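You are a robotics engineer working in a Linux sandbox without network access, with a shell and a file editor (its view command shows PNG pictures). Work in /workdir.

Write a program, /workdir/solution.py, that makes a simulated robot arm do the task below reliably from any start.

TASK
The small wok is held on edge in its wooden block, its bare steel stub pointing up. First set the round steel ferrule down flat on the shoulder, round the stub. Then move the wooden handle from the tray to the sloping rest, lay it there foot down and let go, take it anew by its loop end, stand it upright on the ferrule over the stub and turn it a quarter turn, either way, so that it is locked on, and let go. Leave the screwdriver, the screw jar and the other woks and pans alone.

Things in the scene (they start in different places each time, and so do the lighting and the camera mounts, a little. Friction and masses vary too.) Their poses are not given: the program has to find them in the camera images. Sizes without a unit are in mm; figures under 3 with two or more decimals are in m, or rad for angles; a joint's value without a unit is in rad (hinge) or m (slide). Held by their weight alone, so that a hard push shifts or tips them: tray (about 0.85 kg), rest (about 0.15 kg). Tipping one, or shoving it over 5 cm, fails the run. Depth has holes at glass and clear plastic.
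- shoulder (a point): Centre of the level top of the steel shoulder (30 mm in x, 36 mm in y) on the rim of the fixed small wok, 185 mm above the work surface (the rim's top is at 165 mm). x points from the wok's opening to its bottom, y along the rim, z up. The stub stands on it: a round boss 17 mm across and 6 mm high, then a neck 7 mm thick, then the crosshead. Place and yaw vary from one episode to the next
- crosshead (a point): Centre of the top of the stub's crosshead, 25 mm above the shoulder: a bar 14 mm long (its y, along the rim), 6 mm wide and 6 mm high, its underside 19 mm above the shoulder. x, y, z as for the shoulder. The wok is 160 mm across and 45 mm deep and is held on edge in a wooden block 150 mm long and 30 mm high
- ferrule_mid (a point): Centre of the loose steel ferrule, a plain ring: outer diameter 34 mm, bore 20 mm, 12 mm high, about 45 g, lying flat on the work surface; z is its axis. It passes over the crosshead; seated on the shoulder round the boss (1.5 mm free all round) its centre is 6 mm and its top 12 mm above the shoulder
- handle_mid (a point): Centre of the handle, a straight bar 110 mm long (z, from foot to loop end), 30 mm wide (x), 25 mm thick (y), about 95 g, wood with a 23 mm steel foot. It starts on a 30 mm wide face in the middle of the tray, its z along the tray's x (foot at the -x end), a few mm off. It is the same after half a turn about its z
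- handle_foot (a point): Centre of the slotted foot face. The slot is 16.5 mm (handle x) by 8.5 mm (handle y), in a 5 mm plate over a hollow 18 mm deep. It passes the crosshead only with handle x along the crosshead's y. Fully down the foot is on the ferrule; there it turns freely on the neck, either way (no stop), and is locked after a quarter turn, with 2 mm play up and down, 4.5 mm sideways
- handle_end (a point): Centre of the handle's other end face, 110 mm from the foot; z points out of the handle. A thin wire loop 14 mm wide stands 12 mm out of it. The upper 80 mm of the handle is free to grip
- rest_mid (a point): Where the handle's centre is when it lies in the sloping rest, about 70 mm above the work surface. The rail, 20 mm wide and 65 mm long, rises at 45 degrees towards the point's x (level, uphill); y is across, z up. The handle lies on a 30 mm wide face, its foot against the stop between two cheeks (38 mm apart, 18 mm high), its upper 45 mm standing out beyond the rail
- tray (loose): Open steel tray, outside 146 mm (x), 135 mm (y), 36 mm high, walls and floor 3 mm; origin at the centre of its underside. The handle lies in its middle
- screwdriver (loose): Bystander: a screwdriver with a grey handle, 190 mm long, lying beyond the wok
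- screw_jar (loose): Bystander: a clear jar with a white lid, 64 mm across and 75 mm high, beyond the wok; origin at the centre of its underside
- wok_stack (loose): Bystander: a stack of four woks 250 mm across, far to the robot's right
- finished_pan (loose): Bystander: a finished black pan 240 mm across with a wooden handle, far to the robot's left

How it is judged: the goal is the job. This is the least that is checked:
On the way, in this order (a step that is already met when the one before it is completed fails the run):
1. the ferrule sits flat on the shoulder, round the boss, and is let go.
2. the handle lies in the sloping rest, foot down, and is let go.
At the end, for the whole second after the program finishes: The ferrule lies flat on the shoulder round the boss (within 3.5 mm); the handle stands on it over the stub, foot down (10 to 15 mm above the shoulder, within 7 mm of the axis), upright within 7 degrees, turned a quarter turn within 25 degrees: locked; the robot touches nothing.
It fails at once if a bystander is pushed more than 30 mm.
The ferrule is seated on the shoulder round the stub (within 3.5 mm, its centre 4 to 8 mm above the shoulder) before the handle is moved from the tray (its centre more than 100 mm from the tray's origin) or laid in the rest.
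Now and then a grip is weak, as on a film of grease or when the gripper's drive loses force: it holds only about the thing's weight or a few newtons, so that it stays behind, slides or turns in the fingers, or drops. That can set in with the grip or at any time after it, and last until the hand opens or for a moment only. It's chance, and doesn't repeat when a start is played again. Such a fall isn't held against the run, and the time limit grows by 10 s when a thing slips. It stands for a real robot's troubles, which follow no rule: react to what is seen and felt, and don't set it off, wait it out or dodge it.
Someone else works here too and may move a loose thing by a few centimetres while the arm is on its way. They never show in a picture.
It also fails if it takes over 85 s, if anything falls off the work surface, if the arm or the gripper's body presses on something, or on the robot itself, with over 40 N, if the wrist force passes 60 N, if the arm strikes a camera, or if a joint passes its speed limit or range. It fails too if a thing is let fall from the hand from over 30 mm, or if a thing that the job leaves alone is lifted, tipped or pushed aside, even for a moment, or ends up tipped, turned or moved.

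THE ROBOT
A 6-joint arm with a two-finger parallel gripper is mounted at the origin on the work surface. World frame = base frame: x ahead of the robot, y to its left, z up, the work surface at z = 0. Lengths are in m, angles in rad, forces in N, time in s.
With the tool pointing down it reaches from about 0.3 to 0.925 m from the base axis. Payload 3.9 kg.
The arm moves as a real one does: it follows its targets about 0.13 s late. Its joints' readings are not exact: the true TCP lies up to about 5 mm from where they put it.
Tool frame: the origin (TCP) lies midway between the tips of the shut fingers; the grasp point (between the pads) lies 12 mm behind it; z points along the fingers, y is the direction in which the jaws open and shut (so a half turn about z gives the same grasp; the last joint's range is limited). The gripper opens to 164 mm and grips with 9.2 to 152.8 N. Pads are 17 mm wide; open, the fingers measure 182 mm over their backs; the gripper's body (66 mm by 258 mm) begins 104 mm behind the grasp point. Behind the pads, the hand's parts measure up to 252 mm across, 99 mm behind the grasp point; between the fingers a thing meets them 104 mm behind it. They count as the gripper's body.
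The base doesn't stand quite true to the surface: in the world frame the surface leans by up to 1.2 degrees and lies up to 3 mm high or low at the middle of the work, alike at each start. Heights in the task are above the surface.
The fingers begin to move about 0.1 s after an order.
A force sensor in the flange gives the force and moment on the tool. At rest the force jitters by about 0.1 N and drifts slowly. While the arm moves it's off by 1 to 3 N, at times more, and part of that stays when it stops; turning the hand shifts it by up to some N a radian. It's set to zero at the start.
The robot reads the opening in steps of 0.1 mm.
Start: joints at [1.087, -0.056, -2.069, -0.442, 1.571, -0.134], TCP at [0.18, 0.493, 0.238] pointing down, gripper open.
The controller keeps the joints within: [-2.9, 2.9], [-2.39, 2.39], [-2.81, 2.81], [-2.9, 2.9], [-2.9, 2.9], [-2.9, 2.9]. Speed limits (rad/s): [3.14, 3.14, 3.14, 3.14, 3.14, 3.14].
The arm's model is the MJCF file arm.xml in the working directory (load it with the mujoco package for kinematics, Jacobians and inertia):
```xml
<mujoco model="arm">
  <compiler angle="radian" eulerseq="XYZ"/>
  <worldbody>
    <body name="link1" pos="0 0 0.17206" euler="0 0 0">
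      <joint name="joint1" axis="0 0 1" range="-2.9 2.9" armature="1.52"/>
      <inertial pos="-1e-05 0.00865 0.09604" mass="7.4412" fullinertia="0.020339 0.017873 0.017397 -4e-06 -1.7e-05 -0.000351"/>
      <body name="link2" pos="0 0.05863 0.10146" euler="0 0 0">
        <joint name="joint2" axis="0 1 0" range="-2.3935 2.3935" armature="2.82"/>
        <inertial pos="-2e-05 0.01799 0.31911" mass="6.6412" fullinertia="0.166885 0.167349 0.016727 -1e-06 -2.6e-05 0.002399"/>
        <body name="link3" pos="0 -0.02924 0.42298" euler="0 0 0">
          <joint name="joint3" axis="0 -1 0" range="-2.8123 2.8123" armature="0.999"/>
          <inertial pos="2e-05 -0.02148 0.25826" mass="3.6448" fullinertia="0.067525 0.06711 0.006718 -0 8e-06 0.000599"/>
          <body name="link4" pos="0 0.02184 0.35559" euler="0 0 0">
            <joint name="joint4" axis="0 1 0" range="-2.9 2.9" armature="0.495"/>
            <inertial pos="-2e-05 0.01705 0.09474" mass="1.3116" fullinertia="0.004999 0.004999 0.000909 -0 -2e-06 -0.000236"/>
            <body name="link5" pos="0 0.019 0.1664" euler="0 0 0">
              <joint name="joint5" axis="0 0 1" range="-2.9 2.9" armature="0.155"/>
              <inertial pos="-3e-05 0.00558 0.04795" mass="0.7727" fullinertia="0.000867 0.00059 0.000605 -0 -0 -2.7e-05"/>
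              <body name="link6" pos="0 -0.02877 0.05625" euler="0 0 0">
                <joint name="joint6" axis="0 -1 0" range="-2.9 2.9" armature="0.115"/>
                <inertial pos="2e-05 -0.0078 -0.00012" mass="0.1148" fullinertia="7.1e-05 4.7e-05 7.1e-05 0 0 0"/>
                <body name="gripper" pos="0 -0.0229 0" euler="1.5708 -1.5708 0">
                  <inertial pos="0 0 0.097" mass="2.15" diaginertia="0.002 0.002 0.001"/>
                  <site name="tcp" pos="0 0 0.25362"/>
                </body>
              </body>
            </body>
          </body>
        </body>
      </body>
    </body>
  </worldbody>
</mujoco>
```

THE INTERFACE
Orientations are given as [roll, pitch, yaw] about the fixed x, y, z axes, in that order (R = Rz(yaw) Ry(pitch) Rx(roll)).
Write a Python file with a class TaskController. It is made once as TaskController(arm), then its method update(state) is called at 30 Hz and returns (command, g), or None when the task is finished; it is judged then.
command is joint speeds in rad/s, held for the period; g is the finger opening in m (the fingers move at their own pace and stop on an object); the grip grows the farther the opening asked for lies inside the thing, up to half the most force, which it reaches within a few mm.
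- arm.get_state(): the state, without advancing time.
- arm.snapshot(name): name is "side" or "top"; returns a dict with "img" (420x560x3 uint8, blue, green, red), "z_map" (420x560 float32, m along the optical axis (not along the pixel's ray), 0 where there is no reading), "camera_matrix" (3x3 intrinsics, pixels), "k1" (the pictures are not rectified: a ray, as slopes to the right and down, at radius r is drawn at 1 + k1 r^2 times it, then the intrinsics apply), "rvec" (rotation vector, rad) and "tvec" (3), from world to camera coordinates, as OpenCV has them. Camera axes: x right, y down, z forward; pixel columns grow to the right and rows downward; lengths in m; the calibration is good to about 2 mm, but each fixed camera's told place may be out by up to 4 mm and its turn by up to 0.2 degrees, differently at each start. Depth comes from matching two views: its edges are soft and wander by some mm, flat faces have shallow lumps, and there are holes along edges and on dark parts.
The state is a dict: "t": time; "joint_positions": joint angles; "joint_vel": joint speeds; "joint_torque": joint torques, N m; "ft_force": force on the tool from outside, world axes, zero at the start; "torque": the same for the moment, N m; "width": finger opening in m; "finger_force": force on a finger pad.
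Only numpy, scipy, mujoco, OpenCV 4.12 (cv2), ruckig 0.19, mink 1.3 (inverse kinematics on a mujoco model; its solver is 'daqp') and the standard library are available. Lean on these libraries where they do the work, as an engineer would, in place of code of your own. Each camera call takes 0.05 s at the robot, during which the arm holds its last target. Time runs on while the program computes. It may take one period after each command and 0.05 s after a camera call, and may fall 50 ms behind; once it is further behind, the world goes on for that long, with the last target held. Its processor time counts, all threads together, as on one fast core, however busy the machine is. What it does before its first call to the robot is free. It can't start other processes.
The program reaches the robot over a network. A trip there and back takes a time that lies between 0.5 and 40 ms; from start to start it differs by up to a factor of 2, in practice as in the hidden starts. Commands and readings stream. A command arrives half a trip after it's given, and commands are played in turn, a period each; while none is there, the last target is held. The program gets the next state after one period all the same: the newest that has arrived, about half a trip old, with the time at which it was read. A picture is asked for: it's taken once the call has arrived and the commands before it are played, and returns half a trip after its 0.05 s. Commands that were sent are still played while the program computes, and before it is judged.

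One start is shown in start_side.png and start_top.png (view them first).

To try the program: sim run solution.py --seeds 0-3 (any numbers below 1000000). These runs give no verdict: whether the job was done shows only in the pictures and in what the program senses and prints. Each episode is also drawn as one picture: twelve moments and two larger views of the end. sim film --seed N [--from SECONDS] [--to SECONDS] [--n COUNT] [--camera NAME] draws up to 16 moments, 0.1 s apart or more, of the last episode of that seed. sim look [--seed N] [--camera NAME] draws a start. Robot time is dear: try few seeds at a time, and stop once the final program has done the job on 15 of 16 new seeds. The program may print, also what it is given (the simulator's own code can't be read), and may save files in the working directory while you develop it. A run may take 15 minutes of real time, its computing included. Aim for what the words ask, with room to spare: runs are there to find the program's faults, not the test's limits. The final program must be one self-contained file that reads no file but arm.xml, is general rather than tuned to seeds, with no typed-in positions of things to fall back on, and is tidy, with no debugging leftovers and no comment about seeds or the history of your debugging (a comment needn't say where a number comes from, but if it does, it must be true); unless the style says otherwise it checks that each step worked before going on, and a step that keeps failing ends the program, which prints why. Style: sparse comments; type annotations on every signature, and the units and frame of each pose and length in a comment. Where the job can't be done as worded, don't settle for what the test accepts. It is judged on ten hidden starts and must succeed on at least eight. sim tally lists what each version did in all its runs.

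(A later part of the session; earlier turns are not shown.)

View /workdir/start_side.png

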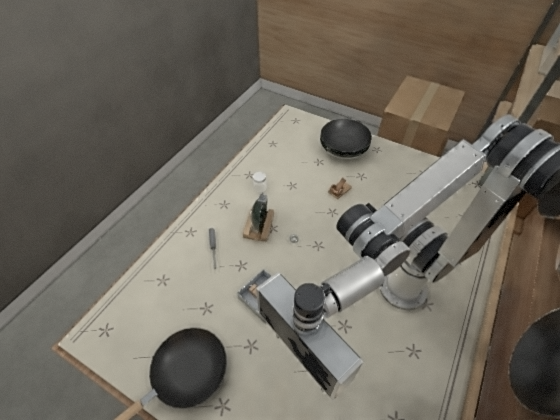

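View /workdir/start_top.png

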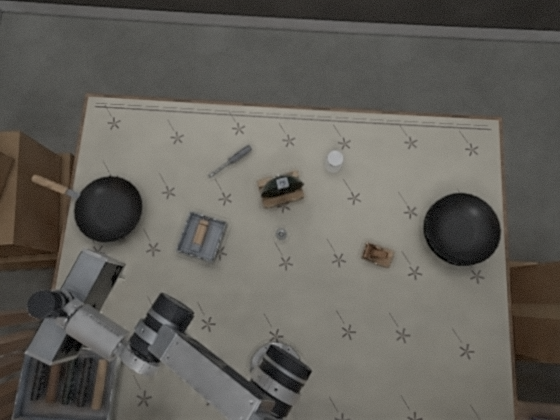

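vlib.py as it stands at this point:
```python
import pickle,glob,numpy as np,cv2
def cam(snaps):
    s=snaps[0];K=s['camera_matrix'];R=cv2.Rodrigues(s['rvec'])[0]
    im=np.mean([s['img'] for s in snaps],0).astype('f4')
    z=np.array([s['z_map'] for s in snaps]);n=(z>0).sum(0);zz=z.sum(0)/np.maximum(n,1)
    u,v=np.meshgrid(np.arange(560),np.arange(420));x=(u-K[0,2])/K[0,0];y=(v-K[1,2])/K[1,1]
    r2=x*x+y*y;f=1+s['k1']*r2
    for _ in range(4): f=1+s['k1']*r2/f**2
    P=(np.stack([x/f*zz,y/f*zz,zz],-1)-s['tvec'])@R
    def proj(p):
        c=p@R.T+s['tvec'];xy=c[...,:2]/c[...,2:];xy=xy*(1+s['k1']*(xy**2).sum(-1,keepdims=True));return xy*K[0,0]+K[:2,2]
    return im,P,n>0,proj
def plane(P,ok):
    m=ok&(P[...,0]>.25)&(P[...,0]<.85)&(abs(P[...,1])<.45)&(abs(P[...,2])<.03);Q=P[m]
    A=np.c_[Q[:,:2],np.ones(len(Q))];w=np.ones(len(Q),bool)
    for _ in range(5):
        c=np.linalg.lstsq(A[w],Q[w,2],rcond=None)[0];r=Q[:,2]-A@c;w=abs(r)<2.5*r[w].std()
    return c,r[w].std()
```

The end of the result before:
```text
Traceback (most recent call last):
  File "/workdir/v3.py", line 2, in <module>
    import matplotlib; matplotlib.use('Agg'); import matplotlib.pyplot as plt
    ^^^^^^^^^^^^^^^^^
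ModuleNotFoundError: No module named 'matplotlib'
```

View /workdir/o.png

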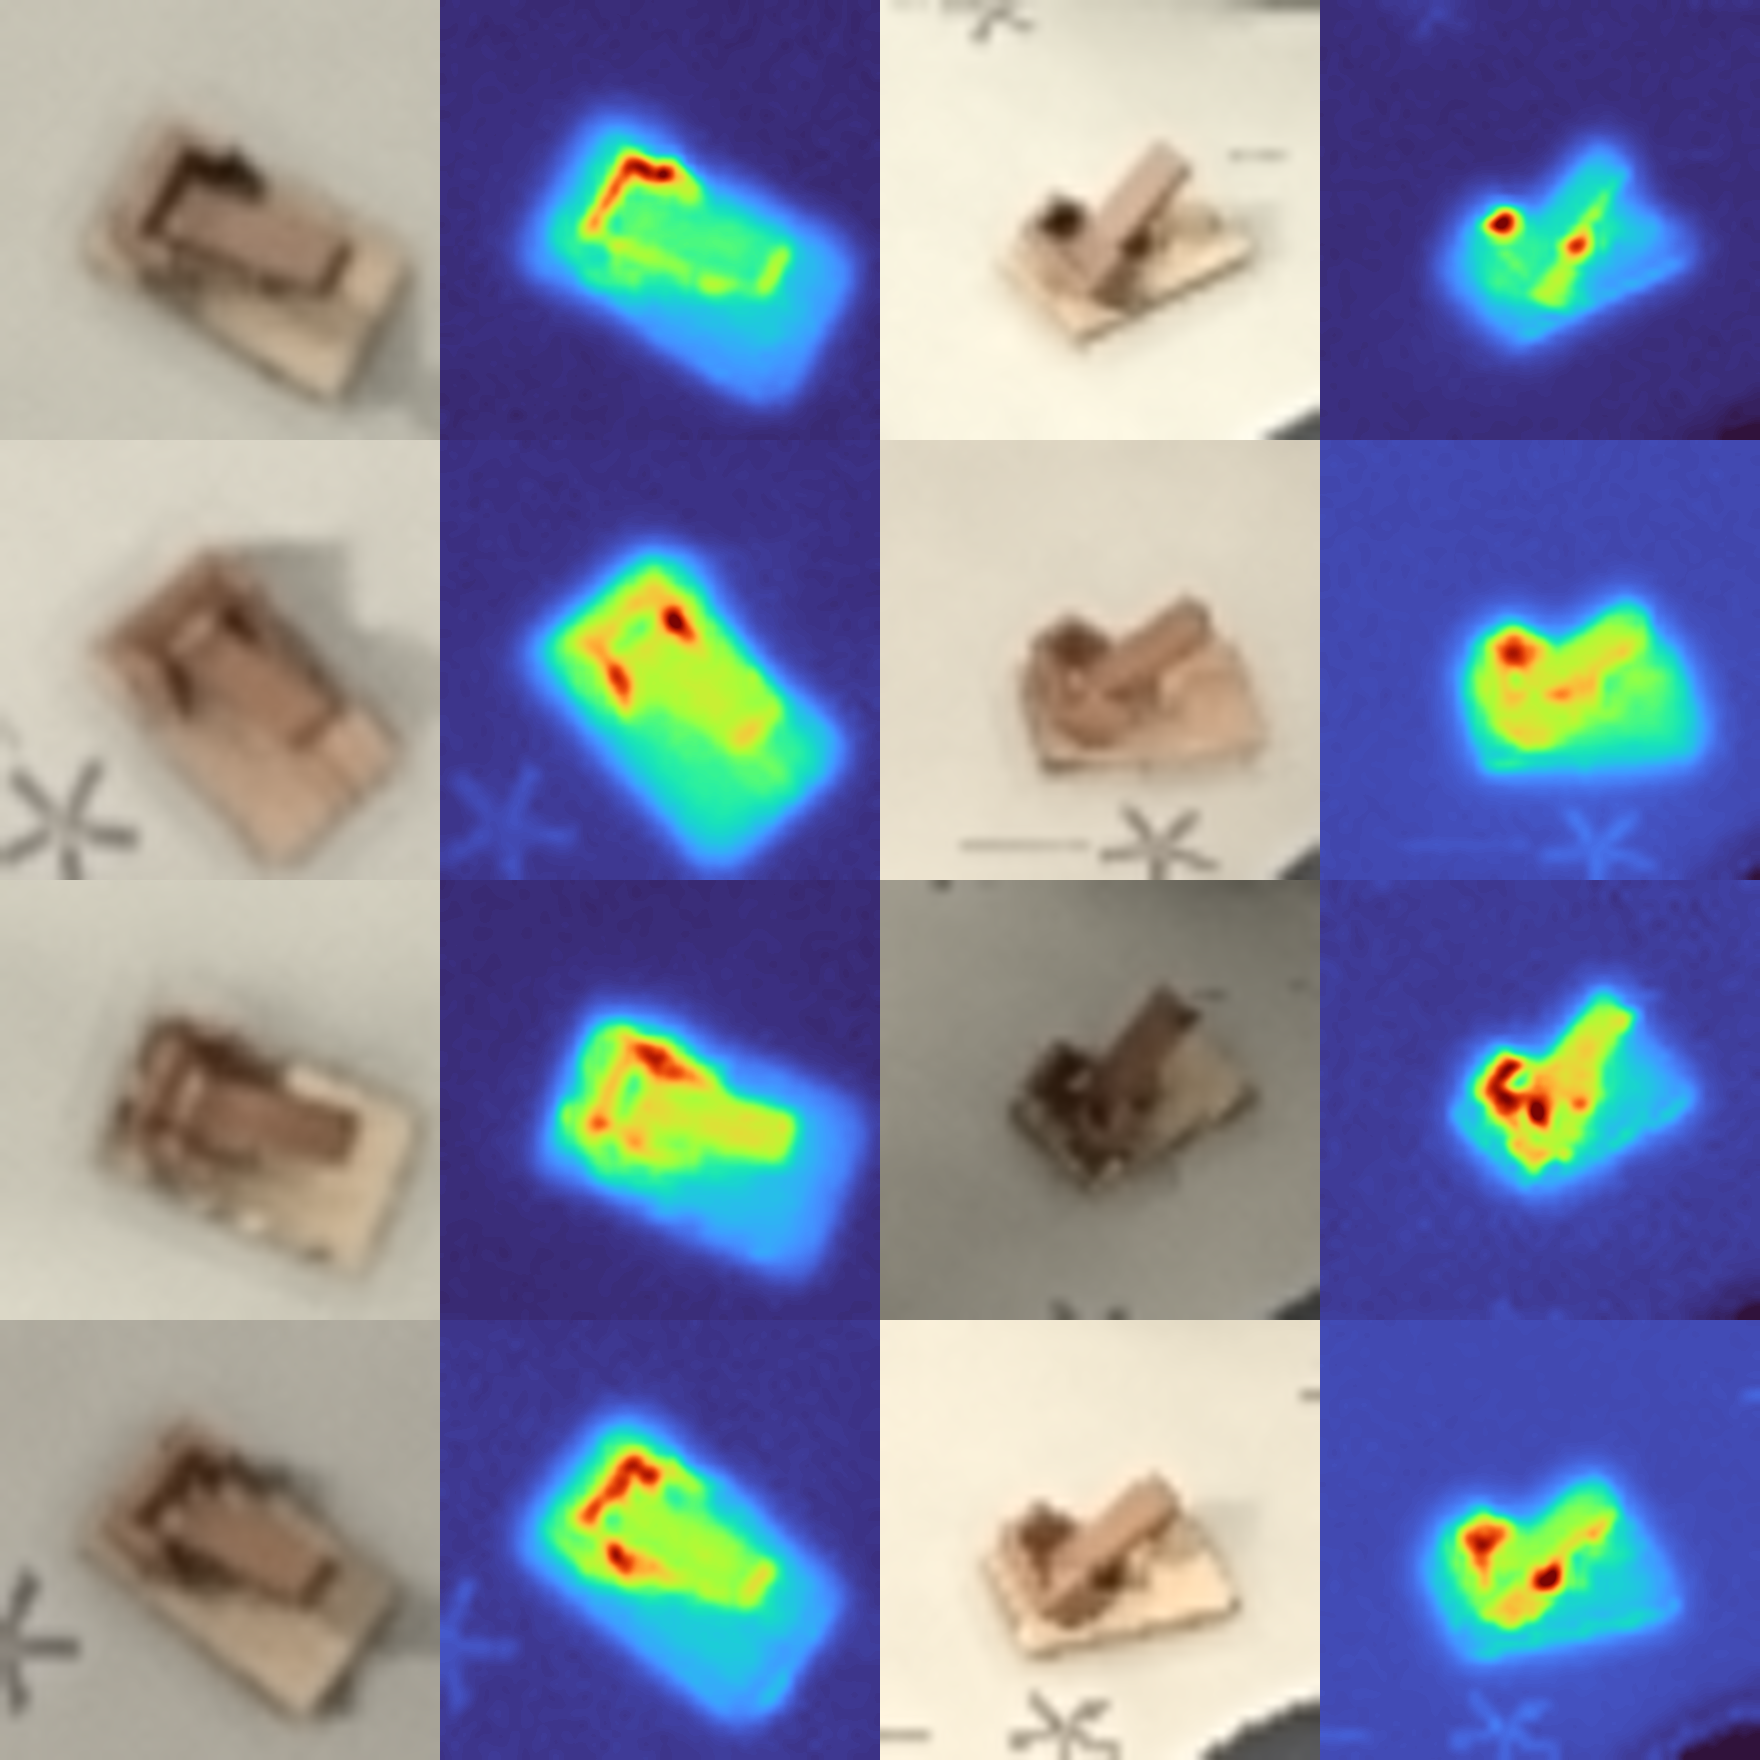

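```bash
cd /workdir; python -c "
import mujoco,mink,ruckig,scipy;print(mujoco.__version__,scipy.__version__);print(mujoco.mj_multiRay.__doc__)"; cat > v4.py <<'E'
from vlib import *
from scipy.spatial.transform import Rotation as Ro
from scipy.optimize import least_squares
import time
def pose(p,rv=(0,0,0)):
    T=np.eye(4);T[:3,:3]=Ro.from_rotvec(rv).as_matrix();T[:3,3]=p;return T
class V:
    def __init__(s,snaps):
        s.im,P,s.ok,_=cam(snaps);pl,_=plane(P,s.ok);a=snaps[0]
        T=pose([0,0,pl[2]],[pl[1],-pl[0],0]);C=np.linalg.inv(T)@np.linalg.inv(pose(a['tvec'],a['rvec']))
        s.C=C;s.K=a['camera_matrix'];s.k=np.array([a['k1'],0,0,0.]);s.P=(P-T[:3,3])@T[:3,:3]
        s.z=((s.P-C[:3,3])@C[:3,2])
    def proj(s,p):
        W=np.linalg.inv(s.C);return cv2.projectPoints(np.reshape(p,(-1,3)).astype(float),cv2.Rodrigues(W[:3,:3])[0],W[:3,3],s.K,s.k)[0][:,0]
    def roi(s,c,r=21,ss=3):
        u,v=s.proj(c)[0].astype(int);g=(np.arange(2*r*ss)+.5)/ss-.5
        U,Vv=np.meshgrid(u-r+g,v-r+g);xy=cv2.undistortPoints(np.stack([U,Vv],-1).reshape(-1,1,2),s.K,s.k)[:,0]
        s.d=(np.c_[xy,np.ones(len(xy))]@s.C[:3,:3].T);s.sl=np.s_[v-r:v+r,u-r:u+r];s.r=r;s.ss=ss
    def render(s,boxes):
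        o=s.C[:3,3];t=-o[2]/s.d[:,2];lab=np.zeros(len(t),int)
        for i,(T,h) in enumerate(boxes):
            d=(s.d@T[:3,:3]).T;oo=(o-T[:3,3])@T[:3,:3];m=-oo[:,None]/d;k=np.array(h)[:,None]/abs(d)
            a=m-k;tn=a.max(0);hit=(tn<(m+k).min(0))&(tn<t);t=np.where(hit,tn,t);lab[hit]=1+3*i+a[:,hit].argmax(0)
        n=2*s.r*s.ss;dn=lambda a:cv2.resize(a.astype('f4').reshape(n,n,-1),(2*s.r,2*s.r),interpolation=cv2.INTER_AREA)
        return dn(t),dn(np.eye(1+3*len(boxes))[lab])
    def res(s,boxes,sg,show=False):
        t,L=s.render(boxes);im=s.im[s.sl];out=[];pics=[]
        for ch,sig,sc in((im@[.114,.587,.299],sg[0],im.mean()*.06),(im[...,2]-im[...,1],sg[1],im.mean()*.012)):
            A=cv2.GaussianBlur(L,(0,0),sig).reshape(-1,L.shape[2]).astype(float);b=ch.ravel()
            c=np.linalg.solve(A.T@A+1e-2*np.eye(A.shape[1]),A.T@b);out.append((A@c-b)/sc);pics+=[b/sc*12,A@c/sc*12]
        r=(cv2.GaussianBlur(t,(0,0),sg[2])-s.z[s.sl])*s.ok[s.sl];out.append(r.ravel()/.003);pics.append(128+r.ravel()*1e4)
        return np.hstack([p.reshape(2*s.r,-1) for p in pics]) if show else np.concatenate(out)
def rest(x,p):
    B=pose([x[0],x[1],0],[0,0,x[2]/.05]);S=B@pose([0,0,p[0]],[0,-np.pi/4,0])
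    return [(B@pose([p[1],0,p[4]/2]),[p[2],p[3],p[4]/2]),
      (S@pose([-.0225,0,-.0125-p[5]]),[.0325,.01,p[5]]),
      (S@pose([-.055-p[6],0,-.0125+p[7]]),[p[6],p[8],p[12]]),
      (S@pose([-.055+p[9],.019+p[10],-.0125+p[11]]),[p[9],p[10],p[13]]),(S@pose([-.055+p[9],-.019-p[10],-.0125+p[11]]),[p[9],p[10],p[13]])]
vs=[];x0=[]
for f in sorted(glob.glob('data/g*.pkl')):
    d=pickle.load(open(f,'rb'))
    for cn in('top','side'):
        v=V(d[cn]);P=v.P
        if cn=='top':
            m=v.ok&(P[...,2]>.015)&(abs(P[...,0]-.44)<.1)&(abs(P[...,1]+.3)<.12);c=P[m].mean(0);hi=P[m&(P[...,2]>.05)].mean(0)
            yaw=np.arctan2(*(hi-c)[1::-1])
        v.roi(c);vs.append(v);x0+=[hi[0],hi[1],yaw*.05]
p0=np.array([.07,-.005,.045,.03,.008,.004,.003,.007,.024,.011,.0025,.007,.012,.012]);sg=[.7,1.5,1.2]
x=np.array(x0).reshape(-1,3)
def gn(f,x,h,it):
    for _ in range(it):
        r=f(x);w=1/np.sqrt(1+r*r);J=np.array([(f(x+e)-f(x-e))/2 for e in np.diag(h)]).T*w[:,None]
        x=x-h*np.clip(1.3*np.linalg.solve(J.T@J+3*np.eye(len(x)),J.T@(r*w)),-4,4)
    return x
p=p0
for it in range(5):
    for i,v in enumerate(vs): x[i]=gn(lambda x:v.res(rest(x,p),sg),x[i],np.full(3,.0007),5)
    def f(q):
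        return np.concatenate([v.res(rest(x[i]+q[17]*np.array([np.cos(x[i,2]/.05),np.sin(x[i,2]/.05),0]),q),q[14:17]) for i,v in enumerate(vs)])
    q=gn(f,np.r_[p,sg,0],np.r_[np.full(14,.0005),.1,.1,.1,.0005],2);p=q[:14];sg=q[14:17]
    x+=q[17]*np.c_[np.cos(x[:,2]/.05),np.sin(x[:,2]/.05),0*x[:,2]]
    print((p*1e3).round(1),sg.round(2),np.mean(f(np.r_[p,sg,0])**2))
print(np.c_[x[:,:2]*1e3,np.degrees(x[:,2]/.05)].round(1))
cv2.imwrite('o.png',cv2.resize(np.clip(np.vstack([v.res(rest(x[i],p),sg,1) for i,v in enumerate(vs)]),0,255).astype('u1'),None,fx=5,fy=5,interpolation=cv2.INTER_CUBIC))
E
time OMP_NUM_THREADS=1 python v4.py
```

View /workdir/o.png

```text
3.10.0 1.16.1
mj_multiRay(m: mujoco._structs.MjModel, d: mujoco._structs.MjData, pnt: typing.Annotated[numpy.typing.NDArray[numpy.float64], "[3, 1]"], vec: typing.Annotated[numpy.typing.NDArray[numpy.float64], "[m, 1]"], geomgroup: typing.Annotated[numpy.typing.NDArray[numpy.uint8], "[6, 1]"] | None, flg_static: bool, bodyexclude: typing.SupportsInt | typing.SupportsIndex, geomid: typing.Annotated[numpy.typing.NDArray[numpy.int32], "[m, 1]", "flags.writeable"], dist: typing.Annotated[numpy.typing.NDArray[numpy.float64], "[m, 1]", "flags.writeable"], normal: typing.Annotated[numpy.typing.NDArray[numpy.float64], "[m, 1]", "flags.writeable"] | None, nray: typing.SupportsInt | typing.SupportsIndex, cutoff: typing.SupportsFloat | typing.SupportsIndex) -> None

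Intersect multiple rays emanating from a single point, compute normals if given. Similar semantics to mj_ray, but vec, normal and dist are arrays. Geoms further than cutoff are ignored.

[70.1 -2.9 47.6 30.7 10.3  4.7  3.5  5.9 25.1 10.6  2.   6.1 12.8 13.1] [1.18 2.08 1.03] 59.18438505689327
[70.  -1.5 49.7 30.4 11.2  5.1  3.9  5.5 25.2 10.4  2.1  5.3 13.4 13.9] [1.49 2.01 0.95] 58.86423071857907
[70.1 -1.  49.9 30.2 11.4  5.5  3.9  5.  25.3 10.2  2.1  4.9 13.3 14.2] [1.7  1.97 0.92] 58.82570049910665
[70.1 -0.9 50.1 30.1 11.4  5.7  4.1  4.5 25.4 10.   2.2  4.4 13.1 14.4] [1.83 1.97 0.91] 58.81828027057301
[70.2 -0.7 50.1 30.  11.5  5.9  4.1  4.2 25.4 10.   2.3  3.9 13.  14.5] [1.92 1.96 0.91] 58.81129773736706
[[ 432.  -330.6 -115.2]
 [ 429.5 -325.4 -116.6]
 [ 417.8 -260.  -140.5]
 [ 413.6 -261.4 -141.4]
 [ 412.5 -325.4 -115.8]
 [ 413.9 -334.1 -118. ]
 [ 400.3 -283.9 -133.4]
 [ 404.2 -279.4 -133. ]]

real	0m37.021s
user	0m36.126s
sys	0m0.832s
```

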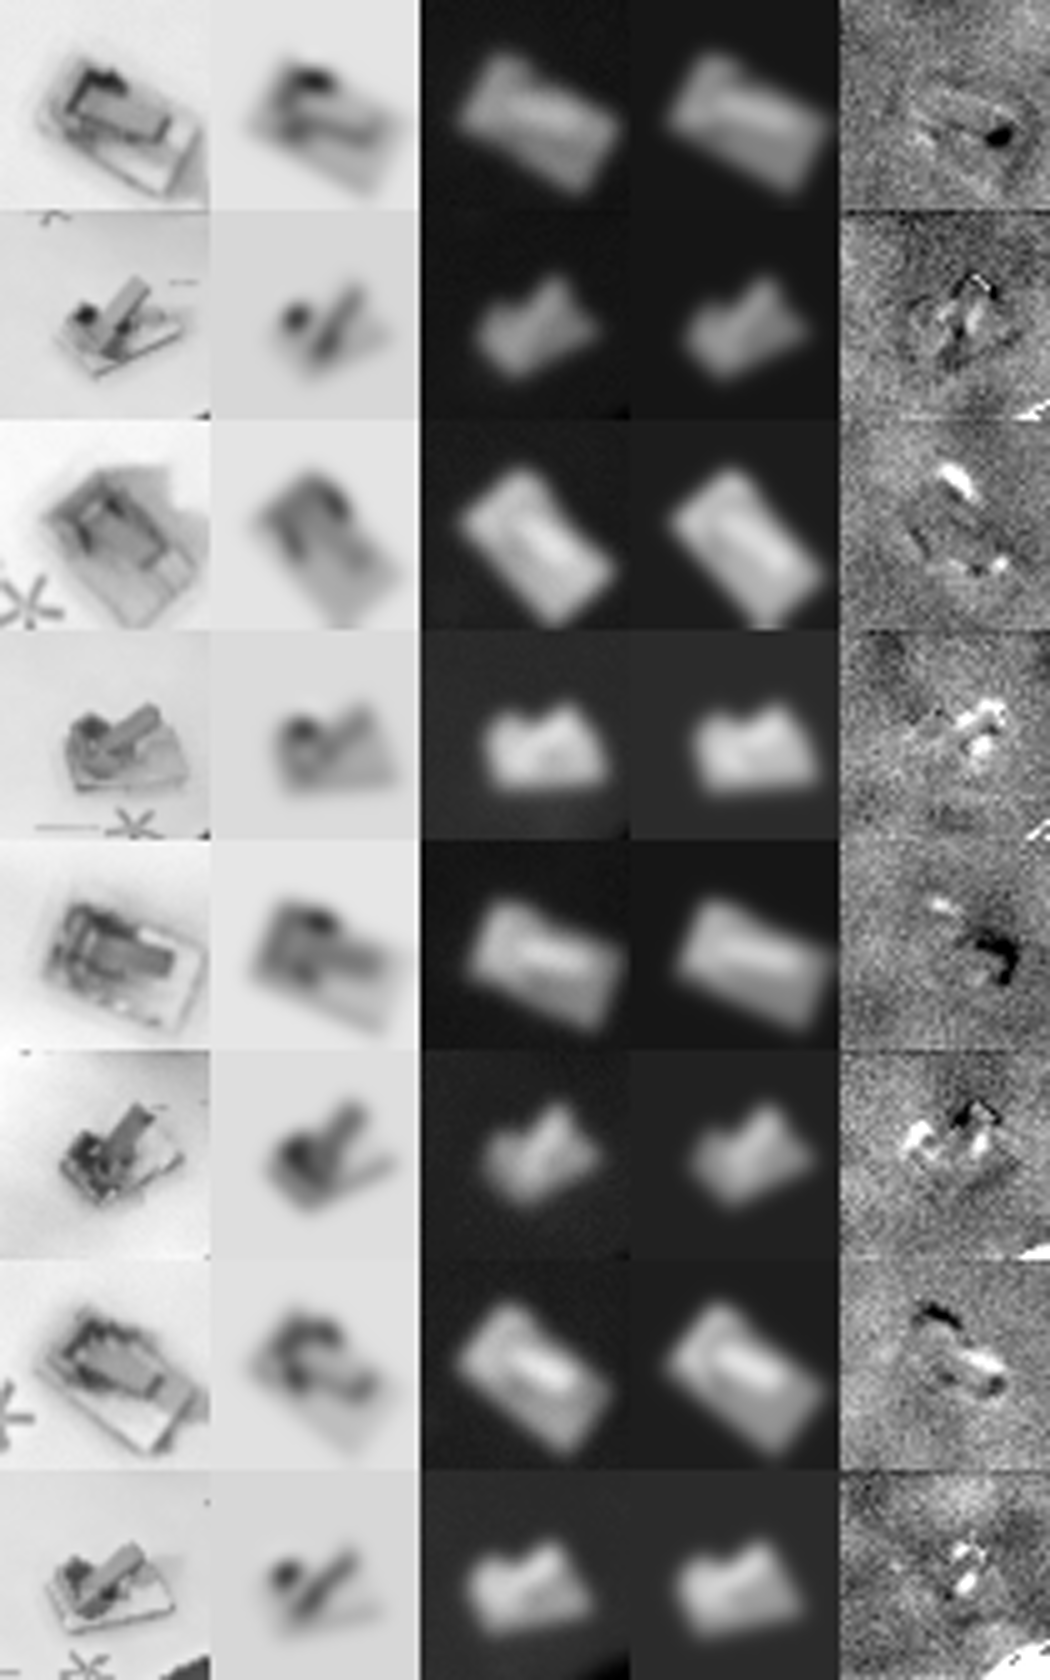

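```bash
cd /workdir; cat > v5.py <<'E'
from vlib import *
rows=[]
for f in sorted(glob.glob('data/g*.pkl')):
    d=pickle.load(open(f,'rb'));row=[]
    for cn in('top','side'):
        im,P,ok,proj=cam(d[cn][:2]);pl,sd=plane(P,ok)
        h=P[...,2]-P[...,:2]@pl[:2]-pl[2];h[~ok]=0
        X,Y=np.meshgrid(np.arange(.72,.34,-.002),np.arange(.4,-.1,-.002),indexing='ij')
        uv=proj(np.stack([X,Y,X*pl[0]+Y*pl[1]+pl[2]+.01],-1)).astype('f4')
        a=cv2.remap(im,uv,None,cv2.INTER_CUBIC);hh=cv2.remap(h.astype('f4'),uv,None,cv2.INTER_LINEAR)
        bg=np.median(a.reshape(-1,3),0);print(bg);n=a/bg
        col=lambda w:cv2.applyColorMap(np.clip(w*128+128,0,255).astype('u1'),cv2.COLORMAP_TURBO)
        row+=[np.clip(n*200,0,255).astype('u1'),col((n[...,0]-n[...,2])/n.mean(2)/.2),col(hh/.015)]
    rows.append(np.hstack(row))
cv2.imwrite('o.png',cv2.resize(np.vstack(rows),None,fx=1.3,fy=1.3))
E
python v5.py
```

View /workdir/o.png

```text
[146.71538 157.62532 160.73102]
[180.1117  195.69165 199.61636]
[148.92297 159.28552 163.20712]
[154.13432 166.16516 173.2257 ]
[141.547   153.25726 156.97021]
[ 95.6528  105.01495 108.67247]
[129.59903 138.49545 141.97818]
[172.51225 190.10979 198.00084]
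```

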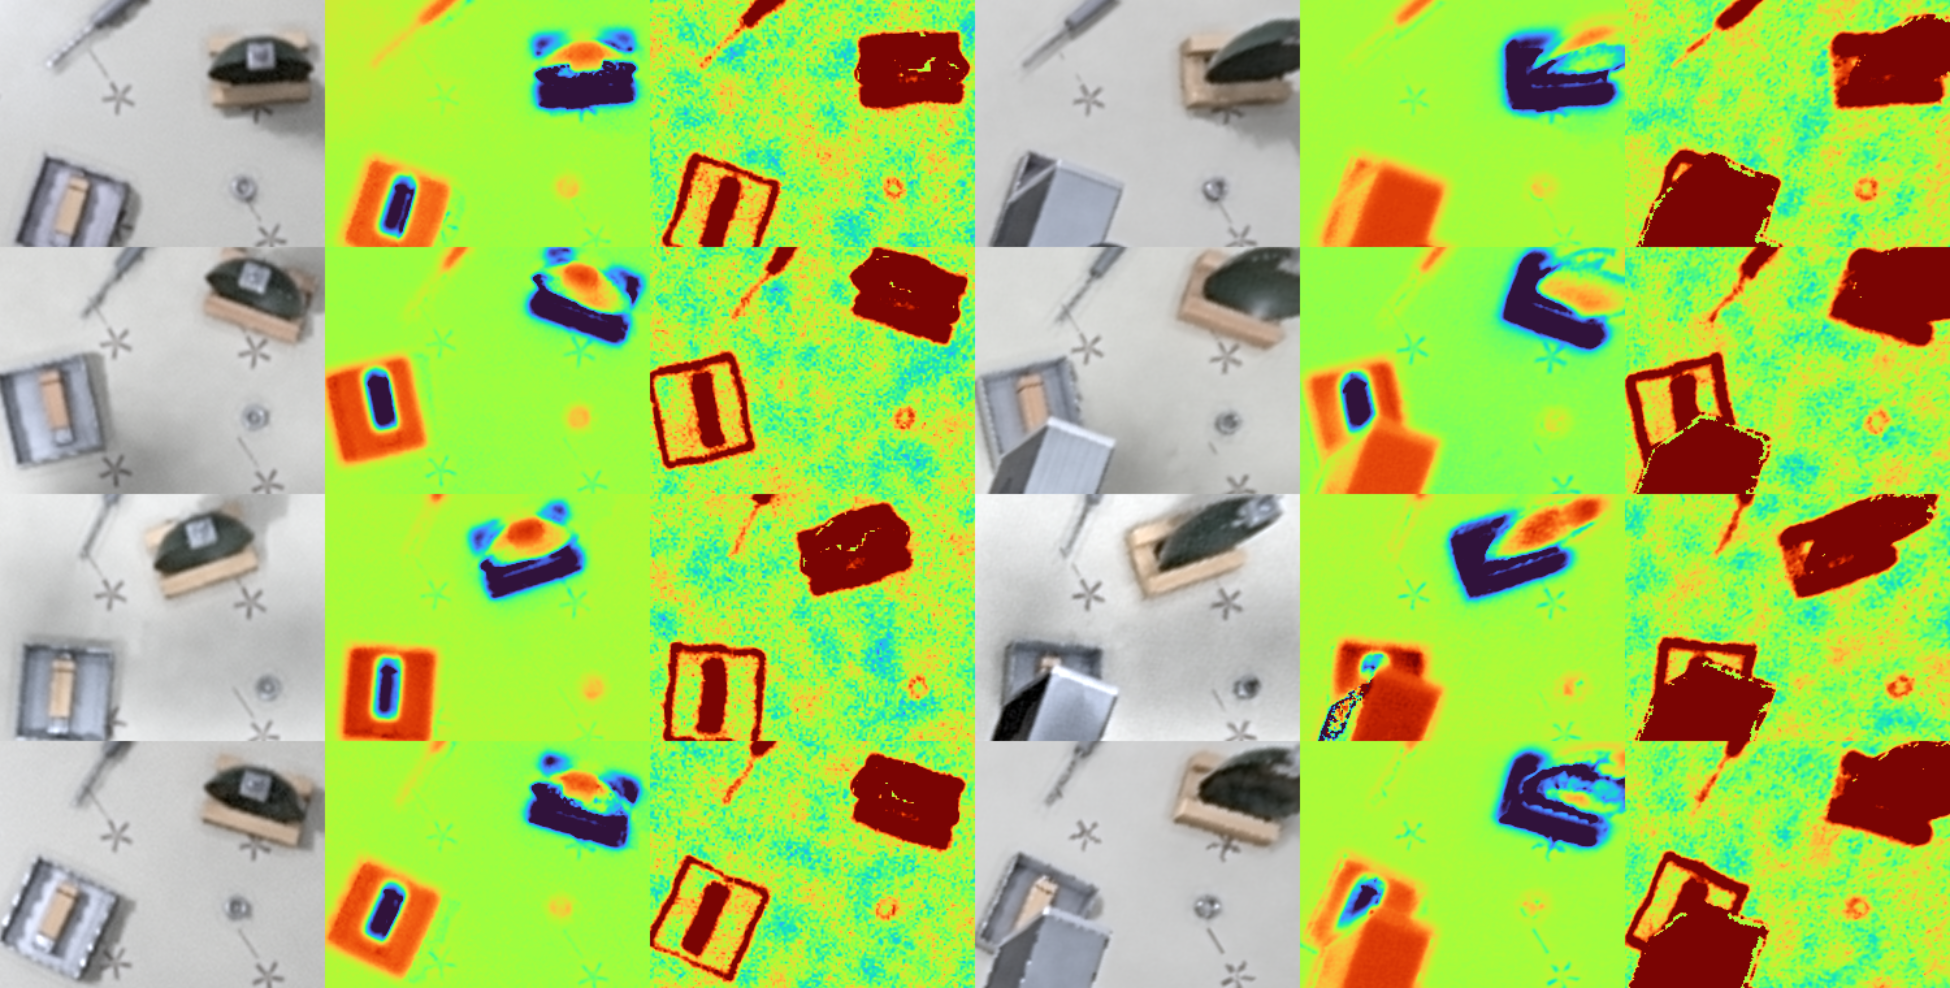

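```bash
cd /workdir; cat > p1.py <<'E'
"""Seat the ferrule on the wok's stub, regrasp the handle in the rest and lock it on.

The cameras find things to within some mm; the stub is then found exactly by touch.
Units are m, rad, N and s. Unless a comment says otherwise, poses and points are in the table
frame: the base frame, tilted and lifted so that the work surface is z = 0.
"""
from __future__ import annotations

from collections.abc import Callable, Generator, Sequence
from typing import Any

import cv2
import mink
import mujoco
import numpy as np
import ruckig
from scipy.optimize import approx_fprime, least_squares
from scipy.spatial.transform import Rotation

Array = np.ndarray
Box = tuple[Array, Sequence[float]]  # centre (m, frame of the thing), half sizes (m)
Steps = Generator[Array, None, Any]  # yields joint speeds (rad/s), one per period

DT = 1 / 30  # s
UP = np.array([0.0, 0.0, 1.0])

SHOULDER_Z = 0.185  # m above the surface
STUB_HEIGHT = 0.025  # m above the shoulder
CROSSHEAD = (0.006, 0.014)  # m, along the wok's x and y
SHOULDER = (0.030, 0.036)  # m, along the wok's x and y
FERRULE_WIDTH, FERRULE_HEIGHT = 0.034, 0.012  # m
HANDLE_WIDTH, HANDLE_THICKNESS, HANDLE_LENGTH = 0.030, 0.025, 0.110  # m
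REST_Z = 0.070  # m, handle's centre above the surface
SLOPE = np.pi / 4  # rad
PAD = 0.012  # m, from the TCP back to the grasp point

# Shapes for the camera fits; m, in the shoulder's, the handle's and the rest's frame.
STUB_BOXES = [((0, 0, -0.010), (0.015, 0.018, 0.010)), ((0, 0, 0.003), (0.0075, 0.0075, 0.003)),
              ((0, 0, 0.0155), (0.003, 0.006, 0.0095))]
HANDLE_BOXES = [((0, 0, 0.0115), (0.015, 0.0125, 0.0435)), ((0, 0, -0.0435), (0.015, 0.0125, 0.0115))]
PLATE_BOXES = [((0, 0, 0.006), (0.050, 0.030, 0.006))]
# Rail, stop and cheeks; m, in the frame of a handle that lies in the rest.
CRADLE_BOXES = [((0, -0.0185, -0.0225), (0.010, 0.006, 0.0325)), ((0, -0.0085, -0.059), (0.025, 0.013, 0.004)),
                ((0.0215, -0.0085, -0.045), (0.0025, 0.014, 0.010)),
                ((-0.0215, -0.0085, -0.045), (0.0025, 0.014, 0.010))]


class StepFailed(Exception):
    """A step did not work; it may be tried again."""


def frame(position: Sequence[float], rotvec: Sequence[float] = (0, 0, 0)) -> Array:
    """4x4 pose from a position (m) and a rotation vector (rad), both in the parent frame."""
    pose = np.eye(4)
    pose[:3, :3] = Rotation.from_rotvec(rotvec).as_matrix()
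    pose[:3, 3] = position
    return pose


def local(pose: Array, points: Array) -> Array:
    """Points (m, parent frame) in the frame of the pose."""
    return (points - pose[:3, 3]) @ pose[:3, :3]


def heading(vector: Array) -> float:
    return float(np.arctan2(vector[1], vector[0]))


def level(yaw: float) -> Array:
    return np.array([np.cos(yaw), np.sin(yaw), 0.0])


def handle_frame(centre: Array, yaw: float, rise: float) -> Array:
    """Pose of a handle whose loop end heads along yaw and rises by rise (rad); its x is level."""
    axis, across = np.cos(rise) * level(yaw) + np.sin(rise) * UP, level(yaw + np.pi / 2)
    pose = frame(centre)
    pose[:3, :3] = np.column_stack([across, np.cross(axis, across), axis])
    return pose


def seat_of(rest: Array) -> Array:
    """Pose of a handle lying in the rest, whose own frame is on the surface with x uphill."""
    return handle_frame(rest[:3, 3] + REST_Z * UP, heading(rest[:3, 0]), SLOPE)


def placed(pose: Array, boxes: Sequence[Box]) -> list[Box]:
    """Boxes as (4x4 pose in the parent frame, half sizes in m)."""
    return [(pose @ frame(centre), half) for centre, half in boxes]


def stub_shape(pose: Array) -> list[Box]:
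    return placed(pose, STUB_BOXES)


def handle_shape(pose: Array) -> list[Box]:
    return placed(pose, HANDLE_BOXES)


def rest_shape(pose: Array) -> list[Box]:
    return placed(pose, PLATE_BOXES) + placed(seat_of(pose), CRADLE_BOXES)


def inside(boxes: Sequence[Box], points: Array, margin: float) -> Array:
    """Which points (m) lie within margin (m) of one of the boxes."""
    return np.any([(np.abs(local(pose, points)) < np.add(half, margin)).all(-1) for pose, half in boxes], axis=0)


def blur(image: Array, sigma: float) -> Array:
    return cv2.GaussianBlur(image.astype(np.float32), (0, 0), sigma)


def blobs(mask: Array, least: int) -> list[Array]:
    _, labels, stats, _ = cv2.connectedComponentsWithStats(mask.astype(np.uint8))
    return [labels == i for i in range(1, len(stats)) if stats[i, cv2.CC_STAT_AREA] >= least]


def in_reach(points: Array) -> Array:
    radius = np.hypot(points[..., 0], points[..., 1])
    return (radius > 0.25) & (radius < 0.92) & (points[..., 0] > 0.1)


def mean_depth(shots: Sequence[dict]) -> Array:
    """m along the optical axis, 0 where no shot has a reading."""
    depths = np.array([shot["z_map"] for shot in shots])
    return depths.sum(0) / np.maximum((depths > 0).sum(0), 1).astype(np.float32)


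class Camera:
    """A fixed camera, referred to the work surface as it sees it."""

    def __init__(self, shots: Sequence[dict]) -> None:
        shot = shots[0]
        self.matrix, self.k1 = shot["camera_matrix"], shot["k1"]
        rows, cols = shot["z_map"].shape
        in_base = np.linalg.inv(frame(shot["tvec"], shot["rvec"]))
        self.pose = in_base
        rays = self.rays_at(np.stack(np.meshgrid(np.arange(cols), np.arange(rows)), -1))
        points = (in_base[:3, 3] + rays * mean_depth(shots)[..., None])[::3, ::3]
        points = points[in_reach(points) & (np.abs(points[..., 2]) < 0.025)]
        design, keep = np.c_[points[:, :2], np.ones(len(points))], np.ones(len(points), bool)
        for _ in range(5):
            plane = np.linalg.lstsq(design[keep], points[keep, 2], rcond=None)[0]
            error = points[:, 2] - design @ plane
            keep = np.abs(error) < 2.5 * error[keep].std()
        self.plane = plane  # z = plane . (x, y, 1); m, base frame
        table = table_frame(plane)
        self.pose = np.linalg.inv(table) @ in_base
        self.rays = (rays @ table[:3, :3]).astype(np.float32)

    def rays_at(self, pixels: Array) -> Array:
        """Directions through the pixels, scaled to 1 m along the optical axis."""
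        slopes = cv2.undistortPoints(pixels.reshape(-1, 1, 2).astype(np.float32), self.matrix,
                                     np.array([self.k1, 0, 0, 0])).reshape(pixels.shape)
        return slopes @ self.pose[:3, :2].T + self.pose[:3, 2]

    def project(self, points: Array) -> Array:
        """Pixels (column, row) of points (m)."""
        seen = local(self.pose, points)
        slopes = seen[..., :2] / seen[..., 2:]
        slopes *= 1 + self.k1 * (slopes**2).sum(-1, keepdims=True)
        return (slopes * np.diag(self.matrix)[:2] + self.matrix[:2, 2]).astype(np.float32)


def table_frame(plane: Array) -> Array:
    """Pose of the table frame (m, base frame)."""
    return frame((0, 0, plane[2]), (plane[1], -plane[0], 0))


class View:
    """The mean of a few shots from one camera."""

    def __init__(self, camera: Camera, shots: Sequence[dict]) -> None:
        self.camera, self.depth = camera, mean_depth(shots)
        self.valid = self.depth > 0
        self.points = camera.pose[:3, 3].astype(np.float32) + camera.rays * self.depth[..., None]  # m
        self.height = np.where(self.valid, self.points[..., 2], 0)  # m
        self.near = self.valid & in_reach(self.points)
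        image = np.mean([shot["img"] for shot in shots], axis=0, dtype=np.float32)
        bare = (self.near & (np.abs(self.height) < 0.004))[::4, ::4]
        image /= np.median(image[::4, ::4][bare], axis=0)  # the surface becomes (1, 1, 1)
        blue, green, red = cv2.split(image)
        self.grey, self.red = (blue + green + red) / 3, red - green
        brightness = np.maximum(blur(self.grey, 2.0), 0.15)
        self.blue = (blue - red) / brightness
        self.wood = self.near & (self.red / brightness > 0.07)

    def plan(self, image: Array, centre: Array, size: int, step: float, yaw: float = 0.0) -> tuple[Array, Array]:
        """The image redrawn on a level grid round centre (m), and the grid's points (m)."""
        ticks = np.arange(-size, size + 1) * step
        grid = centre + ticks[:, None, None] * level(yaw) + ticks[None, :, None] * level(yaw + np.pi / 2)
        return cv2.remap(image.astype(np.float32), self.camera.project(grid), None, cv2.INTER_LINEAR), grid


class Match:
    """Compares a patch of a view with rendered boxes, in depth and in one colour channel.

    Each face takes the colour that fits it best, so the lighting needn't be known.
    """

    def __init__(self, view: View, around: Sequence[Box], margin: int, floor: float = 0.0,
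                 steel: bool = False) -> None:
        signs = np.array(np.meshgrid(*[(-1, 1)] * 3)).reshape(3, -1).T
        corners = np.vstack([(signs * half) @ pose[:3, :3].T + pose[:3, 3] for pose, half in around])
        outline = cv2.convexHull(view.camera.project(corners).round().astype(np.int32))
        mask = cv2.fillConvexPoly(np.zeros(view.depth.shape, np.uint8), outline, 1)
        mask = cv2.dilate(mask, cv2.getStructuringElement(cv2.MORPH_ELLIPSE, (2 * margin + 1,) * 2))
        col, row, cols, rows = cv2.boundingRect(mask)
        if not mask.any():
            raise StepFailed("the thing is out of the picture")
        patch = np.s_[row:row + rows, col:col + cols]
        hidden = blur(view.height[patch] > corners[:, 2].max() + 0.025, 1.5) > 0.1
        self.mask = (mask[patch] > 0) & ~hidden
        self.visible = self.mask.sum() / mask.sum()
        if self.visible < 0.4:
            raise StepFailed("the thing is hidden")
        self.size, self.floor, self.eye = (cols, rows), floor, view.camera.pose[:3, 3]
        self.depth, self.valid = view.depth[patch][self.mask], view.valid[patch][self.mask]
        self.colour = (view.grey / 0.05 if steel else view.red / 0.012)[patch][self.mask]
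        self.sigma, self.depth_noise = (0.7, 0.02) if steel else (2.0, 0.003)  # pixels, m
        fine = np.stack(np.meshgrid(np.arange(2 * cols), np.arange(2 * rows)), -1)
        fine = (fine + np.random.default_rng(0).uniform(0.2, 0.8, fine.shape)) / 2 - 0.5 + (col, row)
        self.rays = view.camera.rays_at(fine).reshape(-1, 3).T.astype(np.float32)

    def residual(self, boxes: Sequence[Box]) -> Array:
        depth = np.float32(self.floor - self.eye[2]) / self.rays[2]
        face = np.zeros(len(depth), int)
        for i, (pose, half) in enumerate(boxes):
            rate = 1 / (pose[:3, :3].T.astype(np.float32) @ self.rays)
            middle = -local(pose, self.eye).astype(np.float32)[:, None] * rate
            span = np.float32(half)[:, None] * np.abs(rate)
            enter = (middle - span).max(0)
            hit = enter < np.minimum((middle + span).min(0), depth)
            depth[hit], face[hit] = enter[hit], 1 + 3 * i + (middle - span)[:, hit].argmax(0)
        faces = self.drawn(np.eye(1 + 3 * len(boxes), dtype=np.float32)[face], self.sigma).astype(float)
        shades = np.linalg.solve(faces.T @ faces + 0.01 * np.eye(faces.shape[1]), faces.T @ self.colour)
        return np.r_[faces @ shades - self.colour, (self.drawn(depth, 0.9) - self.depth) * self.valid / self.depth_noise]

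    def drawn(self, samples: Array, sigma: float) -> Array:
        fine = samples.reshape(2 * self.size[1], 2 * self.size[0], -1)
        return blur(cv2.resize(fine, self.size, interpolation=cv2.INTER_AREA), sigma)[self.mask]

    def cost(self, boxes: Sequence[Box]) -> float:
        return float(np.log1p(self.residual(boxes) ** 2).mean())

    def fit(self, shape: Callable[[Array], list[Box]], pose: Array, free: Sequence[int]) -> Array:
        """Best pose near the given one; free picks from its own (x, y, z, roll, pitch, yaw)."""
        def moved(steps: Array) -> Array:
            twist = np.zeros(6)
            twist[list(free)] = steps
            return pose @ frame(twist[:3] * 0.001, twist[3:] * 0.025)

        def residual(steps: Array) -> Array:
            return self.residual(shape(moved(steps - 4)))

        start = np.full(len(free), 4.0)  # the solver takes the size of its first step from the start values
        result = least_squares(residual, start, lambda x: approx_fprime(x, residual, 0.8), loss="soft_l1",
                               max_nfev=9, xtol=0.01, ftol=1e-3)
        return moved(result.x - 4)


def find_wok(view: View) -> Array:
    """Pose of the shoulder; the wok's x is taken to point away from the robot."""
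    for blob in blobs(view.near & (view.height > 0.10), 150):
        points = view.points[blob]
        if abs(np.percentile(points[:, 2], 98) - SHOULDER_Z - 0.01) < 0.02 and np.ptp(points[:, :2], axis=0).max() < 0.2:
            break
    else:
        raise StepFailed("the small wok is not to be seen")
    centre = np.r_[np.median(points[points[:, 2] > SHOULDER_Z - 0.008, :2], axis=0), SHOULDER_Z]
    rough = heading(np.linalg.svd(points[:, :2] - points[:, :2].mean(0), full_matrices=False)[2][1])
    yaws = rough + np.radians(np.arange(-12, 12.1, 0.5))
    # The block's long edges are sharpest when summed along the wok's y.
    edges = [np.sum(np.diff(view.plan(view.red, centre * (1, 1, 0.1), 40, 0.002, yaw)[0].mean(1)) ** 2) for yaw in yaws]
    yaw = yaws[np.argmax(np.convolve(edges, np.hanning(9), "same"))]
    yaw += np.pi * (level(yaw) @ centre < 0)
    return refine_wok(view, frame(centre, heading(level(yaw)) * UP))


def refine_wok(view: View, wok: Array) -> Array:
    for margin in (3, 2):
        wok = Match(view, stub_shape(wok), margin, SHOULDER_Z - 0.04, steel=True).fit(stub_shape, wok, (0, 1))
    return wok


def find_ferrule(view: View, around: Array, span: float) -> Array:
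    """Centre of the ferrule's underside (m), sought within span (m) of around (m)."""
    step, size = 0.002, int(span / 0.002) + 15
    centre = np.r_[around[:2], 0.008]
    height, grid = view.plan(np.minimum(view.height, 0.05), centre, size, step)
    blue, _ = view.plan(view.blue, centre, size, step)
    radius = np.hypot(*np.mgrid[-15:16, -15:16]) * step
    ring = (radius > 0.010) & (radius < FERRULE_WIDTH / 2)
    score = (cv2.matchTemplate(blur(height, 1.0), blur(ring, 1.9), cv2.TM_CCOEFF_NORMED)
             + cv2.matchTemplate(blur(blue, 1.0), blur(ring, 3.7), cv2.TM_CCOEFF_NORMED))
    grid = grid[15:-15, 15:-15]
    score[~in_reach(grid) | (blur(height, 5.0)[15:-15, 15:-15] > 0.012)] = 0
    row, col = np.unravel_index(score.argmax(), score.shape)
    print("ferrule score", score.max())  #DEV
    if score[row, col] < 1.15:
        raise StepFailed("the ferrule is not to be seen")
    patch = np.s_[max(row - 4, 0):row + 5, max(col - 4, 0):col + 5]
    weights = np.maximum(score[patch] - score[row, col] + 0.15, 0)
    return np.average(grid[patch], axis=(0, 1), weights=weights) * (1, 1, 0)


def find_rest(view: View, wok: Array) -> Array:
    """Pose of the empty rest."""
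    best, least = None, 0.9
    for blob in blobs(view.wood & (view.height > 0.006), 100):
        points = view.points[blob]
        _, sides, _ = cv2.minAreaRect(points[:, :2].copy())
        high = points[points[:, 2] > 0.048]
        if len(high) < 8 or max(sides) > 0.15 or np.linalg.norm(points.mean(0)[:2] - wok[:2, 3]) < 0.09:
            continue
        guesses = [frame(np.r_[high.mean(0)[:2], 0] - 0.008 * level(yaw), yaw * UP) for yaw in np.arange(16) * np.pi / 8]
        match = Match(view, rest_shape(guesses[0]) + rest_shape(guesses[4]), 5)
        rest = match.fit(rest_shape, min(guesses, key=lambda guess: match.cost(rest_shape(guess))), (0, 1, 5))
        match = Match(view, rest_shape(rest), 5)
        rest = match.fit(rest_shape, rest, (0, 1, 5))
        cost = match.cost(rest_shape(rest))
        print("rest cost", cost, match.visible)  #DEV
        if cost < least:
            best, least = rest, cost
    if best is None:
        raise StepFailed("the rest is not to be seen")
    return best


def find_handle(view: View, wok: Array, rest: Array) -> Array:
    """Pose of the handle, wherever it lies."""
    mask = view.wood & (view.height > 0.015) & (view.height < 0.14)
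    block = placed(wok, [((0, 0, 0.015 - SHOULDER_Z), (0.062, 0.078, 0.1))])
    mask[mask] = ~inside(rest_shape(rest) + block, view.points[mask], 0.007)
    best, least = None, 1.3
    for blob in blobs(mask, 50):
        points = view.points[blob].astype(float)
        middle = points.mean(0)
        _, spread, axes = np.linalg.svd(points - middle, full_matrices=False)
        if not 0.016 < spread[0] / np.sqrt(len(points)) < 0.034:
            continue
        axis = axes[0] if abs(axes[0, 2]) > 0.15 else level(heading(axes[0]))
        guesses = []
        for end in (axis, -axis):
            guess = handle_frame(middle, heading(end), np.arcsin(end[2])) @ frame((0, -0.011, -0.0115))
            guesses += [guess, guess @ frame((0, 0, 0), np.pi / 2 * UP)]
        match = Match(view, handle_shape(guesses[0]) + handle_shape(guesses[2]), 3, floor=0.002)
        guess = min(guesses[::2], key=lambda pose: match.cost(handle_shape(pose)))
        pose = match.fit(handle_shape, guess, range(6))
        cost = match.cost(handle_shape(pose))
        print("handle cost", cost, [match.cost(handle_shape(g)) for g in guesses])  #DEV
        if cost < least:
            best, least = pose, cost
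    if best is None:
        raise StepFailed("the handle is not to be seen")
    return best
E
cat > t1.py <<'E'
from p1 import *
import pickle,glob,time
cv2.setNumThreads(1)
np.set_printoptions(precision=1,suppress=True)
sh=lambda T:(T[:3,3]*1e3,Rotation.from_matrix(T[:3,:3]).as_euler('xyz',degrees=True))
def tm(n,f):
    t=time.time()
    try:r=f()
    except StepFailed as e: print(n,e);return
    print(n,'%.2fs'%(time.time()-t),sh(r) if getattr(r,'ndim',0)==2 else r*1e3 if hasattr(r,'ndim') else '');return r
for f in sorted(glob.glob('data/g*.pkl')):
    d=pickle.load(open(f,'rb'));print('=====')
    for cn in('top','side'):
        c=tm('cam',lambda:Camera(d[cn][:3]));v=tm('view',lambda:View(c,d[cn][:3]))
        w=tm('wok',lambda:find_wok(v) if cn=='top' else refine_wok(v,w))
        tm('fer',lambda:find_ferrule(v,np.array([.5,0,0]),.5))
        r=tm('rest',lambda:find_rest(v,w))
        tm('handle',lambda:find_handle(v,w,r))
E
OMP_NUM_THREADS=1 python t1.py
```

```text
=====
cam 0.48s 
view 0.01s 
wok 0.05s (array([590.6,   1.4, 185. ]), array([0. , 0. , 3.3]))
ferrule score 1.8410771
fer 0.88s [432.7  26.7   0. ]
rest cost 0.2907624257073891 1.0
rest 0.06s (array([ 432.4, -330. ,    0. ]), array([   0. ,    0. , -115.1]))
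handle cost 0.3912207906869413 [0.7034537708132852, 0.7963438031753682, 0.47183829768521723, 0.5701086792179048]
handle 0.03s (array([390.8, 289.9,  14.4]), array([90.5,  5.3, 72.2]))
cam 0.03s 
view 0.01s 
wok 0.01s (array([589.4,   6.6, 185. ]), array([0. , 0. , 3.3]))
ferrule score 1.7071562
fer 0.12s [431.5  26.5   0. ]
rest cost 0.36084630524094563 1.0
rest 0.08s (array([ 429.3, -324.8,    0. ]), array([   0. ,    0. , -116.7]))
handle the handle is not to be seen
=====
cam 0.17s 
view 0.01s 
wok 0.04s (array([624.6,   8.1, 185. ]), array([  0. ,   0. , -20.1]))
ferrule score 1.8323581
fer 0.37s [457.3   9.6   0. ]
rest cost 0.3546181532430505 1.0
rest 0.07s (array([ 418.3, -260.4,    0. ]), array([   0. ,    0. , -140.2]))
handle cost 0.5164681639964042 [0.7522173977799383, 0.8200798518919715, 0.5966635142065039, 0.6322581177692925]
handle 0.03s (array([470.1, 312.4,  14.8]), array([ 92.6,  -7.5, 101.4]))
cam 0.03s 
view 0.01s 
wok 0.02s (array([616.6,  12.4, 185. ]), array([  0. ,   0. , -20.1]))
ferrule score 1.7777054
fer 0.06s [453.    8.8   0. ]
rest cost 0.3498681190882653 1.0
rest 0.06s (array([ 414.4, -261.4,    0. ]), array([   0. ,    0. , -139.9]))
handle cost 0.5969655541516704 [1.0062504213322028, 1.0547225847565835, 1.020822340866077, 1.0501169652921263]
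handle 0.04s (array([484.7, 314.5,  14. ]), array([ 87. ,  -3.1, -81.6]))
=====
cam 0.06s 
view 0.01s 
wok 0.04s (array([611. ,  84.5, 185. ]), array([ 0. ,  0. , 18.4]))
ferrule score 1.7222075
fer 0.32s [422.8 -10.8   0. ]
rest cost 0.3278207121457758 1.0
rest 0.07s (array([ 412.8, -324.2,    0. ]), array([   0. ,    0. , -116.9]))
handle cost 0.5248230478608616 [0.7522985095225848, 0.8717664645918326, 0.5601290661331098, 0.6926711723379612]
handle 0.04s (array([407.4, 302.1,  15.8]), array([89.7,  5.3, 84.9]))
cam 0.03s 
view 0.01s 
wok 0.01s (array([611.9,  84.5, 185. ]), array([ 0. ,  0. , 18.4]))
ferrule score 1.5168965
fer 0.06s [424.1 -22.    0. ]
rest cost 0.44975521954517883 1.0
rest 0.07s (array([ 414.1, -333.7,    0. ]), array([   0. ,    0. , -119.3]))
handle the handle is not to be seen
=====
cam 0.06s 
view 0.01s 
wok 0.04s (array([606.1,  10.6, 185. ]), array([  0. ,   0. , -17.1]))
ferrule score 1.7636185
fer 0.29s [463.5  36.7   0. ]
rest cost 0.35895676162929735 1.0
rest 0.06s (array([ 400.6, -283.8,    0. ]), array([   0. ,    0. , -132.3]))
handle cost 0.40907972197155085 [0.7699977300224556, 0.816626050568624, 0.5521993640004234, 0.6038503414719859]
handle 0.03s (array([446.9, 313.1,  12.6]), array([89.4, -4.8, 64.8]))
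cam 0.05s 
view 0.01s 
wok 0.01s (array([607.6,  10.8, 185. ]), array([  0. ,   0. , -17.1]))
ferrule score 1.4908265
fer 0.05s [467.2  40.    0. ]
rest cost 0.3875670181371153 1.0
rest 0.08s (array([ 405.1, -280. ,    0. ]), array([   0. ,    0. , -130.8]))
handle cost 0.5980887012498574 [1.1522698546615942, 1.2028312551822915, 1.168330068879538, 1.1843579542211555]
handle 0.03s (array([471. , 306.9,  16.1]), array([  86.7,   -2.9, -116.7]))
```

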